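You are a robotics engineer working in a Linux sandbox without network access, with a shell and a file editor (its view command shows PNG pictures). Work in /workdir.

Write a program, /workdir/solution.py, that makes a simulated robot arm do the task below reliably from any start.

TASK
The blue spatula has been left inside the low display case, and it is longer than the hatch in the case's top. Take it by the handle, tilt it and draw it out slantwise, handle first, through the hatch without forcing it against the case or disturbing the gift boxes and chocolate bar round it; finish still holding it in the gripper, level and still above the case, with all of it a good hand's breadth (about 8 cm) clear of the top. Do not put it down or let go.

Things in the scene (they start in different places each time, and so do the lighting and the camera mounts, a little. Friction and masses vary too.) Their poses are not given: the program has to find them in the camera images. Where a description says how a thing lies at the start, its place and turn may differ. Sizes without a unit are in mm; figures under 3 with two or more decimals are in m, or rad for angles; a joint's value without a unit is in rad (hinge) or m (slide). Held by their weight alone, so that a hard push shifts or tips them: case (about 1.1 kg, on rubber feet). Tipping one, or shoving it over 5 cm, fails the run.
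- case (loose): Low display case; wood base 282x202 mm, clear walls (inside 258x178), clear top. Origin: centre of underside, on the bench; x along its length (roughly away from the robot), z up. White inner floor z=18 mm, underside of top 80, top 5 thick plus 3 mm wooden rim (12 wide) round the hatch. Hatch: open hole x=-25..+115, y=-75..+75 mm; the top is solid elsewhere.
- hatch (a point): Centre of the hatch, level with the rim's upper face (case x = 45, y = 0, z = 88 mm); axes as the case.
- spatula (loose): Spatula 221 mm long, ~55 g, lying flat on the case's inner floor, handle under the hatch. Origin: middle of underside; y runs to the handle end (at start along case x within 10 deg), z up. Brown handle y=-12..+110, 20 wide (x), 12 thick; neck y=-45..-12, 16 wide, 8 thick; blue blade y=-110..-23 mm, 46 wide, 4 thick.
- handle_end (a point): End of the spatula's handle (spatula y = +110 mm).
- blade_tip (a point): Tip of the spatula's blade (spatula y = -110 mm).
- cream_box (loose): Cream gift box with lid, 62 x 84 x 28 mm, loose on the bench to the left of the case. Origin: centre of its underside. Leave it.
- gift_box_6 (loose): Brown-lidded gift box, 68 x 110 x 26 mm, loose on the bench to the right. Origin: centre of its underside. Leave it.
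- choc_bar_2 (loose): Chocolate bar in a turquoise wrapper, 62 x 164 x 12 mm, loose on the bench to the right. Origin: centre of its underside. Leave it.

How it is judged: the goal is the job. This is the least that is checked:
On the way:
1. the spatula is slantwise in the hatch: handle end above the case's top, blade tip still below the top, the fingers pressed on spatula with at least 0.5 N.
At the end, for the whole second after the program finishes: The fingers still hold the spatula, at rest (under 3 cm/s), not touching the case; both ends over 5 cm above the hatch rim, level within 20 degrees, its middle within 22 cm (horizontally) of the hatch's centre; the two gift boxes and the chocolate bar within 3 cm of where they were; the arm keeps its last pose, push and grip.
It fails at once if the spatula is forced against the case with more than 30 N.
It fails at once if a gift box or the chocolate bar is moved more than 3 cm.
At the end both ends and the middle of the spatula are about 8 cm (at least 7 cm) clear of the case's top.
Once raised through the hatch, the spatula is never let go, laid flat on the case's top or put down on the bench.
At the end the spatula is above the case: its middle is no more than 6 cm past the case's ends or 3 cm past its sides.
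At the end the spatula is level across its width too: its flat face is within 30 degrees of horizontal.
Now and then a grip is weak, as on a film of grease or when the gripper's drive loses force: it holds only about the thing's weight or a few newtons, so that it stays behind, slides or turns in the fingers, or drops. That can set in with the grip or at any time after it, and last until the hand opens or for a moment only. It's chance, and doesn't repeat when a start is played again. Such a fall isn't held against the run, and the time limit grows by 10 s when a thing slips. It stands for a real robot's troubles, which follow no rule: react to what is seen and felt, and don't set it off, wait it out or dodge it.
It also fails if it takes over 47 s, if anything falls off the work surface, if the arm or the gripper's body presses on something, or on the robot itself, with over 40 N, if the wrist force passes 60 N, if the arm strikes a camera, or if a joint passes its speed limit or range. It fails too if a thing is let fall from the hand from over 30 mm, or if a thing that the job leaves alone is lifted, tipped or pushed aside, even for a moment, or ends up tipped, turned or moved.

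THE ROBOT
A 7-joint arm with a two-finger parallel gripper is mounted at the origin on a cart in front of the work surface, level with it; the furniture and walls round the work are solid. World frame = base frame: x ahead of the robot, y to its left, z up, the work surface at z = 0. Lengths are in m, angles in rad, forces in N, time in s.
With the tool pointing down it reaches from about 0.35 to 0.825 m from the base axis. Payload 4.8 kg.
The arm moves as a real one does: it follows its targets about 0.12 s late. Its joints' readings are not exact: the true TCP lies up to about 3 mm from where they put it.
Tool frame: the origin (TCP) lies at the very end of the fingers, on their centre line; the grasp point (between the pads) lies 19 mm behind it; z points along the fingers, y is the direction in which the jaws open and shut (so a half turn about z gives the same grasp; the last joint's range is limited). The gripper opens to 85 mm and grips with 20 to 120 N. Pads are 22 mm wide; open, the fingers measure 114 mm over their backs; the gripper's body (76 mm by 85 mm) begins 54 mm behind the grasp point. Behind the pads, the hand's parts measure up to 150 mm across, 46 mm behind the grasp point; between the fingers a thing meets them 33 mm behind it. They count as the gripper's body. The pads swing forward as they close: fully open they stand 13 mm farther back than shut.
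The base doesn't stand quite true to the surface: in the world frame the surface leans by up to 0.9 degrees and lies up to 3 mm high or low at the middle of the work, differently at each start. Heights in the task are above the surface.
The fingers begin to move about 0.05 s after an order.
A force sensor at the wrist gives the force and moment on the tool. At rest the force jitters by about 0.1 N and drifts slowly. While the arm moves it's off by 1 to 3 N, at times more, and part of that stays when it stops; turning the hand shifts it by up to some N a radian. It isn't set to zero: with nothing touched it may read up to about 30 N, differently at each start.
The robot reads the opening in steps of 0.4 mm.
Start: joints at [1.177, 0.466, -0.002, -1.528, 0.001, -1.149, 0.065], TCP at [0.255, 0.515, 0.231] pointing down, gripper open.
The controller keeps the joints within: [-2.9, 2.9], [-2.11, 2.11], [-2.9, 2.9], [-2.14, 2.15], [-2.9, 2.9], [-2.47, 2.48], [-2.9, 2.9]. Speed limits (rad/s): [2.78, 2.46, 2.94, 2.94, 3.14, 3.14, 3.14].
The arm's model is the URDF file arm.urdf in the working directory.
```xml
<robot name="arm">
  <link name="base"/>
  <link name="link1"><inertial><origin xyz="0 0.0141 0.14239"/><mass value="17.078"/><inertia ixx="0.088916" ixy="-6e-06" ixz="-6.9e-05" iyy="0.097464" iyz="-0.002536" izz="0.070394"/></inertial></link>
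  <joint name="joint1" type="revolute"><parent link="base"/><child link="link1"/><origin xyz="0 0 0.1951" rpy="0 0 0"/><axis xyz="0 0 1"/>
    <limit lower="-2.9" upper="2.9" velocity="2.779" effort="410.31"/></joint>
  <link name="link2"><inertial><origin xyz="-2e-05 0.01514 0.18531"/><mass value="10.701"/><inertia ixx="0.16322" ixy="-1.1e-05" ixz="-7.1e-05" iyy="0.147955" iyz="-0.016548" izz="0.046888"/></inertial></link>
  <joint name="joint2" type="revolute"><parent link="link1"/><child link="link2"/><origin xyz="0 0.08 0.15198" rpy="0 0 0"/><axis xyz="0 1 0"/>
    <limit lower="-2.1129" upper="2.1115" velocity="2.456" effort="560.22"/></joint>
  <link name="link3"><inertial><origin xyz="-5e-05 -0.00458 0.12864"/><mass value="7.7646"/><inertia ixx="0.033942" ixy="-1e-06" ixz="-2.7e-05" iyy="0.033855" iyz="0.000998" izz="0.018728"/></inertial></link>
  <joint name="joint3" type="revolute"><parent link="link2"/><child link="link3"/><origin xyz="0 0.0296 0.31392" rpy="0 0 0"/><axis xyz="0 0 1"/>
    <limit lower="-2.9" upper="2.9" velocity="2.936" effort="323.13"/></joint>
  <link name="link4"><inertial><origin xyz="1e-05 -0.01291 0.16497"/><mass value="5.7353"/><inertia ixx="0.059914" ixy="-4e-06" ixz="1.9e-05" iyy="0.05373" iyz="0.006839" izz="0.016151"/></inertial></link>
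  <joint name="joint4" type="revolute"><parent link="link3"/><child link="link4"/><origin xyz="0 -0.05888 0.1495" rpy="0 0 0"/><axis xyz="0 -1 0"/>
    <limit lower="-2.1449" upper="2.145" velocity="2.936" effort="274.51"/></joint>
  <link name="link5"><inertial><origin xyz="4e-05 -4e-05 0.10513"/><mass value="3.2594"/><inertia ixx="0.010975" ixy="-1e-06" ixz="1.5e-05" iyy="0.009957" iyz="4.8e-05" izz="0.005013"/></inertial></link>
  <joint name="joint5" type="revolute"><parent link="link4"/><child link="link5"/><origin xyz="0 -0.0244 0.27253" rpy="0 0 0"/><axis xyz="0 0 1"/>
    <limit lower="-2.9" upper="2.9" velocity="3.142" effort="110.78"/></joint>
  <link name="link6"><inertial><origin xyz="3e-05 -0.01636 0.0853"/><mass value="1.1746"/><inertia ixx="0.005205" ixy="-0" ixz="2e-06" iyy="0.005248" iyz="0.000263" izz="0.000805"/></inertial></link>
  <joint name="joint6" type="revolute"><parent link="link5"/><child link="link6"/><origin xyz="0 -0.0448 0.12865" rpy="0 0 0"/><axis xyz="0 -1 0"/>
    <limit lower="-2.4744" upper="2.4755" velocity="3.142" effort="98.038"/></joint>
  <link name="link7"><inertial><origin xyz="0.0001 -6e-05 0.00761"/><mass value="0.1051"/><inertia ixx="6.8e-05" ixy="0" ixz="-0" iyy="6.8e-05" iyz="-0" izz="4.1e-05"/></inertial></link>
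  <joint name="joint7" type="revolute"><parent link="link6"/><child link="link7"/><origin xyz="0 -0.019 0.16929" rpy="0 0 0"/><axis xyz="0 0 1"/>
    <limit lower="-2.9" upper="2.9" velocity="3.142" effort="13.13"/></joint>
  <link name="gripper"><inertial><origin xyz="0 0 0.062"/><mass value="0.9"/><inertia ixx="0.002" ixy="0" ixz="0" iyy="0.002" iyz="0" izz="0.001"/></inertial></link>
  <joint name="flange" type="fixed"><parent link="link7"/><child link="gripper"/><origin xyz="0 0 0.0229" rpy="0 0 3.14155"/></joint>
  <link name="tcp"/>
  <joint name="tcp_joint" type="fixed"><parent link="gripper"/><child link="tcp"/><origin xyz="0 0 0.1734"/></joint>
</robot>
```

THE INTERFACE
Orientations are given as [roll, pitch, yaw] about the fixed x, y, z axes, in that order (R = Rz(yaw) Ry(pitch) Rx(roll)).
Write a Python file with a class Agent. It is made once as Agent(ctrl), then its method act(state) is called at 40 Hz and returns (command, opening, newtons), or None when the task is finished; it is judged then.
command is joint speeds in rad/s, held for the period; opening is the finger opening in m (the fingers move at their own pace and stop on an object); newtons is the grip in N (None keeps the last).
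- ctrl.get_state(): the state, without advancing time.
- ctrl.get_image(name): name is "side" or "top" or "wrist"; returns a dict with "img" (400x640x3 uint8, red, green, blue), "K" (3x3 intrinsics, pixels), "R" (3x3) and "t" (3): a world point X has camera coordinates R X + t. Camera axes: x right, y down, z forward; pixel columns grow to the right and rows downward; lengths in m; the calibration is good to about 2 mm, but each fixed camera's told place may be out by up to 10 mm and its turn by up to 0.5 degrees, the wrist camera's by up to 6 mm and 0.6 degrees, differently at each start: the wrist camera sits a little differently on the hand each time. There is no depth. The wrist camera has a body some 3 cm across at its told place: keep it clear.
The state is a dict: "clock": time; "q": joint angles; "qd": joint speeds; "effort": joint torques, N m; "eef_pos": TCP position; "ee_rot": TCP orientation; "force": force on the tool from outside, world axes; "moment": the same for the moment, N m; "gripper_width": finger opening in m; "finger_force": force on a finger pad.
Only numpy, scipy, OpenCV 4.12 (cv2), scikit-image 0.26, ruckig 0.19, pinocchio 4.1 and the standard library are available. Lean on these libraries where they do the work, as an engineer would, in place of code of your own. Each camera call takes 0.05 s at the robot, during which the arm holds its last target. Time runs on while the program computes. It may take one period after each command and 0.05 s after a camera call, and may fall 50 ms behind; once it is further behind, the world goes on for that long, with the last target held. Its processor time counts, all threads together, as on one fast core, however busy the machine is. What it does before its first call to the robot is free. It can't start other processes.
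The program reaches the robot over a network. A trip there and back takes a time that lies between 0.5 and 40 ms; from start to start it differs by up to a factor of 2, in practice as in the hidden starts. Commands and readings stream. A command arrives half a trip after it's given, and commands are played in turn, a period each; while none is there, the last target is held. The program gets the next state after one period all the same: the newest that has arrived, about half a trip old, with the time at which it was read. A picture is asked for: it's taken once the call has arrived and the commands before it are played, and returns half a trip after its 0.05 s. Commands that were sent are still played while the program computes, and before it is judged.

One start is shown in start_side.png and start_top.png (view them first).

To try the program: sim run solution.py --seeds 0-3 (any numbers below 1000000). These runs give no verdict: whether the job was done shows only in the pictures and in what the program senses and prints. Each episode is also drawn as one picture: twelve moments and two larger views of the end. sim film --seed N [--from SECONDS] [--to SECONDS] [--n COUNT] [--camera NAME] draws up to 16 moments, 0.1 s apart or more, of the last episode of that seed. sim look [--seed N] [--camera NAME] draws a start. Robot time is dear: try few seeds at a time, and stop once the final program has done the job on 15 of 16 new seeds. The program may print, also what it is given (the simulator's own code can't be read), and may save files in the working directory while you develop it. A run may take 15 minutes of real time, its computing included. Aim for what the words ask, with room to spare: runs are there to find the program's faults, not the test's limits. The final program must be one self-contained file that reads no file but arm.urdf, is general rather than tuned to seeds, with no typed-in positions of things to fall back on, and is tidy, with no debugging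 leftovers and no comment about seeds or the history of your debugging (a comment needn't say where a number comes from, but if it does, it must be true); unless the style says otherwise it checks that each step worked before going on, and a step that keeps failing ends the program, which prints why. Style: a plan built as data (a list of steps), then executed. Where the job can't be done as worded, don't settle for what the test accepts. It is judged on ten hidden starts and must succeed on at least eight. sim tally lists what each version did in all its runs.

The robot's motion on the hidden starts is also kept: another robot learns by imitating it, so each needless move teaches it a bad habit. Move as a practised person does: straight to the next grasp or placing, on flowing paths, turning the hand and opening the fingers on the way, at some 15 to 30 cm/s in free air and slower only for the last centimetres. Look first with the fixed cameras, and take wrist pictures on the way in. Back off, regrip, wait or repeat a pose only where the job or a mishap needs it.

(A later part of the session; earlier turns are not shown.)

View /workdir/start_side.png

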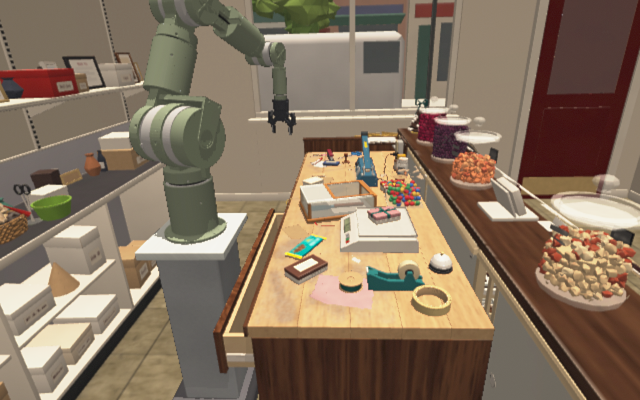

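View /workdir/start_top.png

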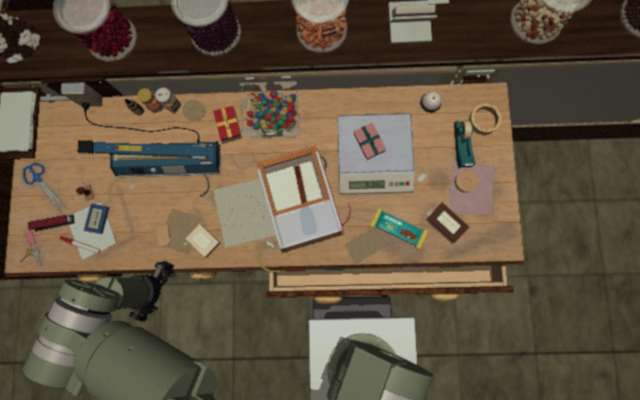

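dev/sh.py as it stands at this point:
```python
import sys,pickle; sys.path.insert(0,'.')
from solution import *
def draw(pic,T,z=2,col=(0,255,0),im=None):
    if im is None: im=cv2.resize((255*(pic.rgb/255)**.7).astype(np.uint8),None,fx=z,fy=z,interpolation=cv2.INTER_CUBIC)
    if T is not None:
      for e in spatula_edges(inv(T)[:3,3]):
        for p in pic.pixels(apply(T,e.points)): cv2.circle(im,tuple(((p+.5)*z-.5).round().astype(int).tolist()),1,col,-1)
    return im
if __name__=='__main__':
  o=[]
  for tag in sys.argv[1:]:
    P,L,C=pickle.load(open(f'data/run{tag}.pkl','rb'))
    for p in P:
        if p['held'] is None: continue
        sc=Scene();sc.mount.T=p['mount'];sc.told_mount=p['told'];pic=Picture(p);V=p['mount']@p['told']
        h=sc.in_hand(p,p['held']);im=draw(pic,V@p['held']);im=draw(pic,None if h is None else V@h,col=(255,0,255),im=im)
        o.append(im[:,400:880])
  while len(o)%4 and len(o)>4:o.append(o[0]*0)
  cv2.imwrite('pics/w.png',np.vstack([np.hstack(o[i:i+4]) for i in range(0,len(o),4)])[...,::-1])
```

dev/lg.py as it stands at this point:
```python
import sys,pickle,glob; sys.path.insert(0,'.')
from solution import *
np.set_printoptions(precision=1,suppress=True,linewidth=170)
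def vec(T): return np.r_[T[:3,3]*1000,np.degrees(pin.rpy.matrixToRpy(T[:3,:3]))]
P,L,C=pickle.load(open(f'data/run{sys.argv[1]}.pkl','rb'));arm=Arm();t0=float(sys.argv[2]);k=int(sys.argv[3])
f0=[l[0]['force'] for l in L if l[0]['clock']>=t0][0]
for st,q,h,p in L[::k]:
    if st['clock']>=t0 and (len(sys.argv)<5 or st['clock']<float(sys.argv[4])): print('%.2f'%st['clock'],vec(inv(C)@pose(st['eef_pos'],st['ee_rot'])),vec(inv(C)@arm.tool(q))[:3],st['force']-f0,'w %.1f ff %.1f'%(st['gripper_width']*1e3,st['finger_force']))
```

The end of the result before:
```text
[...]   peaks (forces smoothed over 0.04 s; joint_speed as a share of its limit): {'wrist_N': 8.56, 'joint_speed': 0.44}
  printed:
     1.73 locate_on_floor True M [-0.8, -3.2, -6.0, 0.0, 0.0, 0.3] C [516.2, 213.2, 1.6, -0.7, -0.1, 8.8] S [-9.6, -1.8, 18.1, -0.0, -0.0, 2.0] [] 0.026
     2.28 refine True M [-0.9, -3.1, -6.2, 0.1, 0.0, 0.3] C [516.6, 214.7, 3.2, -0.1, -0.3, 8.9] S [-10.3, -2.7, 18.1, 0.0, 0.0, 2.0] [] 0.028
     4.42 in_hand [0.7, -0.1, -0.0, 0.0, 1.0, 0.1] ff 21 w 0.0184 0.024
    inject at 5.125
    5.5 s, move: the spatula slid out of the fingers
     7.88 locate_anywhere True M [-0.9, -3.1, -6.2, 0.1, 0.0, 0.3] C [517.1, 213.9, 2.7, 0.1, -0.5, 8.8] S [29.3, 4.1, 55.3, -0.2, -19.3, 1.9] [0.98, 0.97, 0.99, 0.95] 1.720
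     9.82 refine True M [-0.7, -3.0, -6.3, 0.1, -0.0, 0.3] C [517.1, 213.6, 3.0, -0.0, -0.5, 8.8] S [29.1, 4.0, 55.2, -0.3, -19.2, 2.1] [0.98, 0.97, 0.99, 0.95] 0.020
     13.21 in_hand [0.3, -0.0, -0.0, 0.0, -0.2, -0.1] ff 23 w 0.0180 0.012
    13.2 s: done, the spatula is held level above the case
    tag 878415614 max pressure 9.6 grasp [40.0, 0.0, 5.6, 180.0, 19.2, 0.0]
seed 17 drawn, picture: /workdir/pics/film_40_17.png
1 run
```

```bash
cd /workdir; python3 dev/sh.py 785129741; python3 -c "
import cv2;i=cv2.imread('pics/w.png');cv2.imwrite('pics/w.png',i[:1600])"; python3 dev/lg.py 785129741 11.5 5 13;python3 dev/lg.py 785129741 29 6 32.6; python3 dev/lg.py 878415614 5.1 1 5.6;  sim film --seed 15 --from 8 --to 23 --n 16 --camera top
```

View /workdir/pics/w.png

```text
11.55 [ 76.1  36.7 227.6 179.5  -9.8  27.4] [ 73.5  34.6 221.8] [-0.2  0.6  0.4] w 19.1 ff 1.2
11.76 [ 74.5  35.  222.8 179.6  -9.5  27.2] [ 73.5  34.6 221.8] [-0.  -0.2  0. ] w 19.1 ff 1.2
11.88 [ 74.1  34.4 222.  179.7  -9.4  27.1] [ 73.9  34.2 221.1] [-0.2 -0.2 -0.2] w 19.1 ff 1.2
12.01 [ 74.9  34.6 221.  179.6  -9.7  27.1] [ 75.4  32.5 218.2] [-0.6 -0.3  0.2] w 19.1 ff 1.2
12.13 [ 76.6  33.1 216.5 179.5 -10.5  26.1] [ 77.9  29.4 213.2] [-0.6  0.1 -0.7] w 19.1 ff 1.2
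12.26 [ 78.2  27.3 210.9 179.1 -12.3  24. ] [ 80.7  25.8 207.6] [ 0.1 -0.  -0.5] w 19.1 ff 1.2
12.38 [ 80.3  22.9 206.2 178.6 -14.7  21.7] [ 83.6  22.1 202.1] [ 0.1 -0.5 -0.3] w 19.1 ff 1.2
12.51 [ 83.   19.5 201.7 178.3 -17.3  19.3] [ 86.4  18.5 196.5] [-0.9 -0.5 -0.3] w 19.1 ff 1.2
12.63 [ 85.9  15.9 196.5 178.  -19.8  16.9] [ 89.2  14.8 190.9] [-0.5 -0.1  0.1] w 19.1 ff 1.1
12.76 [ 89.3  12.1 191.9 177.8 -22.4  14.5] [ 87.3  14.4 194.5] [-2.3  0.1 26.6] w 19.1 ff 15.5
12.88 [ 81.4  12.6 189.4 178.3 -21.2  14.6] [ 87.3  14.4 194.5] [-1.2 -0.4 -0. ] w 32.2 ff 0.0
29.13 [  93.5   -4.1  221.8 -171.6    3.8  -30.2] [ 96.7  -3.6 220.7] [-0.6 -0.9  1.2] w 15.7 ff 68.4
29.28 [  96.9   -3.7  221.5 -172.7    3.1  -26.2] [100.1  -3.2 220.4] [-0.1 -0.2  0.5] w 15.7 ff 68.4
29.43 [ 100.3   -3.3  221.2 -173.8    2.4  -22.1] [103.5  -2.9 220.1] [ 0.3 -0.3 -0.2] w 15.7 ff 68.4
29.58 [ 103.7   -2.9  220.9 -175.     1.9  -18.1] [106.8  -2.5 219.8] [-0.5  0.2  0.5] w 15.7 ff 68.4
29.73 [ 107.2   -2.5  220.6 -176.2    1.4  -14. ] [110.2  -2.1 219.4] [ 0.7 -0.8  1.3] w 15.7 ff 68.4
29.88 [ 110.4   -2.1  220.3 -177.4    1.   -10. ] [113.6  -1.7 219.1] [ 0.8 -0.   0.2] w 15.7 ff 68.4
30.03 [ 112.9   -1.6  220.  -178.7    0.9   -5.9] [116.8  -1.4 217.9] [0.7 0.3 0.5] w 15.7 ff 68.4
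30.18 [ 114.7   -0.9  219.  -179.8    0.9   -2.1] [118.7  -1.1 210.9] [0.2 0.2 1. ] w 15.7 ff 68.4
30.33 [121.6  -0.2 215.6 179.4   0.1   0.3] [118.9  -1.1 197.4] [1.  0.2 1. ] w 15.7 ff 68.4
30.48 [123.2  -0.5 203.2 179.2  -0.    1. ] [118.1  -1.1 182.7] [0.1 0.1 0.5] w 15.7 ff 68.5
30.63 [119.   -2.1 184.6 179.    0.5   1. ] [112.8  -1.  170.2] [ 0.2 -1.1  0.6] w 15.7 ff 68.4
30.78 [114.1  -0.4 169.4 179.1   0.6   1.2] [102.4  -1.  160. ] [0.4 0.7 2.1] w 15.7 ff 68.9
30.93 [102.7  -0.8 156.1 179.1   0.9   1.1] [ 90.9  -0.9 150.4] [ 0.6 -0.5  4. ] w 15.7 ff 69.7
31.08 [ 91.1  -0.9 147.3 179.1   0.9   1.1] [ 79.4  -0.9 140.9] [1.7 0.8 4.4] w 15.7 ff 70.0
31.23 [ 80.1  -0.6 139.2 179.1   0.7   1.1] [ 70.8  -0.9 132. ] [0.9 1.1 4.4] w 15.7 ff 70.9
31.38 [ 70.8  -0.6 131.5 179.1   0.7   1. ] [ 70.3  -0.9 124.3] [ 0.9 -0.   4.4] w 15.7 ff 72.3
31.53 [ 70.5  -0.7 127.9 179.2   0.3   1. ] [ 74.6  -0.9 116.7] [0.4 0.  5.2] w 15.7 ff 72.9
31.68 [ 71.7  -1.  121.  179.1   0.4   0.9] [ 79.3  -0.9 109.1] [ 0.8 -0.4  4.7] w 15.7 ff 73.9
31.83 [ 76.3  -0.1 109.5 179.1   0.7   1.1] [ 84.   -1.  101.5] [1.  0.3 4.9] w 15.7 ff 75.2
31.98 [ 82.5  -0.7 100.5 179.1   0.7   1.1] [87.5 -1.  95.9] [-0.9 -0.8  6.4] w 15.7 ff 76.5
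32.13 [ 86.7  -1.3  95.5 179.2   0.6   1. ] [88.6 -1.  94.1] [0.6 0.1 5.7] w 15.7 ff 76.7
32.28 [ 88.7  -1.5  94.7 179.2   0.5   0.9] [87.7 -1.4 94.7] [-1.3 -1.3 13.5] w 15.7 ff 78.1
32.43 [ 89.   -1.5  94.7 179.2   0.4   0.9] [87.7 -1.4 94.7] [-0.   0.1  1.1] w 36.4 ff 0.0
32.58 [ 89.   -1.5  94.7 179.2   0.4   0.9] [87.7 -1.3 96.1] [0.3 0.3 1.1] w 37.9 ff 0.0
5.10 [  63.2    1.    98.8 -180.   -21.5    2. ] [ 86.2   2.5 112.2] [0. 0. 0.] w 18.4 ff 21.2
5.12 [  65.     0.7  100.2 -180.   -21.8    2. ] [ 89.3   2.6 114.1] [-0.4 -1.1 -0.7] w 18.4 ff 21.2
5.15 [  66.5    0.3  101.2 -180.   -22.1    1.9] [ 92.4   2.7 115.9] [-1.3 -0.8 -0.8] w 18.4 ff 21.2
5.17 [  68.    -0.1  102.3 -180.   -22.3    1.9] [ 95.6   2.8 117.8] [-1.5 -1.7 -1.6] w 18.4 ff 21.2
5.20 [  69.9   -0.3  103.6 -180.   -22.5    1.8] [ 98.8   3.  119.7] [-1.6 -1.5 -1.9] w 18.4 ff 21.2
5.22 [  72.4    0.1  105.2 -179.9  -22.7    1.8] [102.    3.1 121.6] [-1.7 -1.4 -1.1] w 18.8 ff 12.6
5.25 [  75.7    1.   107.5 -179.9  -23.     1.7] [105.1   3.2 123.6] [-0.8 -1.1 -1.3] w 18.8 ff 1.6
5.28 [  79.8    2.4  110.2 -179.7  -23.4    1.7] [108.1   3.3 125.6] [-1.7 -0.  -0.9] w 19.1 ff 0.1
5.30 [  84.6    4.   113.4 -179.7  -23.8    1.7] [110.9   3.4 127.8] [-0.1  0.1 -1.2] w 19.1 ff 0.1
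5.33 [  89.3    5.4  116.5 -179.6  -24.2    1.8] [113.6   3.5 130.1] [-0.1  1.1 -0.1] w 19.1 ff 0.0
5.35 [  93.5    6.3  119.5 -179.6  -24.4    1.9] [116.    3.6 132.6] [-0.6  0.3  0.5] w 19.1 ff 0.0
5.38 [  97.6    6.9  122.3 -179.6  -24.5    2. ] [118.2   3.6 135.3] [-0.7  0.4 -0.5] w 19.1 ff 0.0
5.40 [ 101.6    7.3  124.9 -179.6  -24.7    2. ] [120.1   3.7 138.1] [-0.3  0.9  1. ] w 19.1 ff 0.0
5.42 [ 105.4    7.5  127.4 -179.6  -24.8    2. ] [121.7   3.8 141.2] [0.1 0.5 0.6] w 19.1 ff 0.0
5.45 [ 108.8    7.6  129.7 -179.6  -25.     2. ] [121.7   3.8 141.2] [0.2 0.4 0.4] w 19.1 ff 0.0
5.47 [ 111.8    7.5  131.8 -179.6  -25.     2. ] [121.7   3.8 141.2] [0.2 0.6 0.5] w 19.1 ff 0.0
5.50 [ 114.5    7.5  133.7 -179.6  -25.     2. ] [121.7   3.8 141.2] [ 1.1  0.6 -0.5] w 19.1 ff 0.0
5.53 [ 116.7    7.4  135.6 -179.6  -25.     2. ] [121.7   3.8 141.2] [ 0.6  0.5 -0.3] w 19.1 ff 0.0
5.55 [ 118.6    7.3  137.4 -179.7  -25.     2. ] [121.7   3.8 141.2] [-0.3 -0.5 -0.1] w 19.1 ff 0.0
5.58 [ 120.4    7.3  139.2 -179.7  -25.     2. ] [121.7   3.8 141.2] [-0.6  0.2  0.8] w 19.5 ff 0.0
picture: /workdir/pics/part_2_15.png
```

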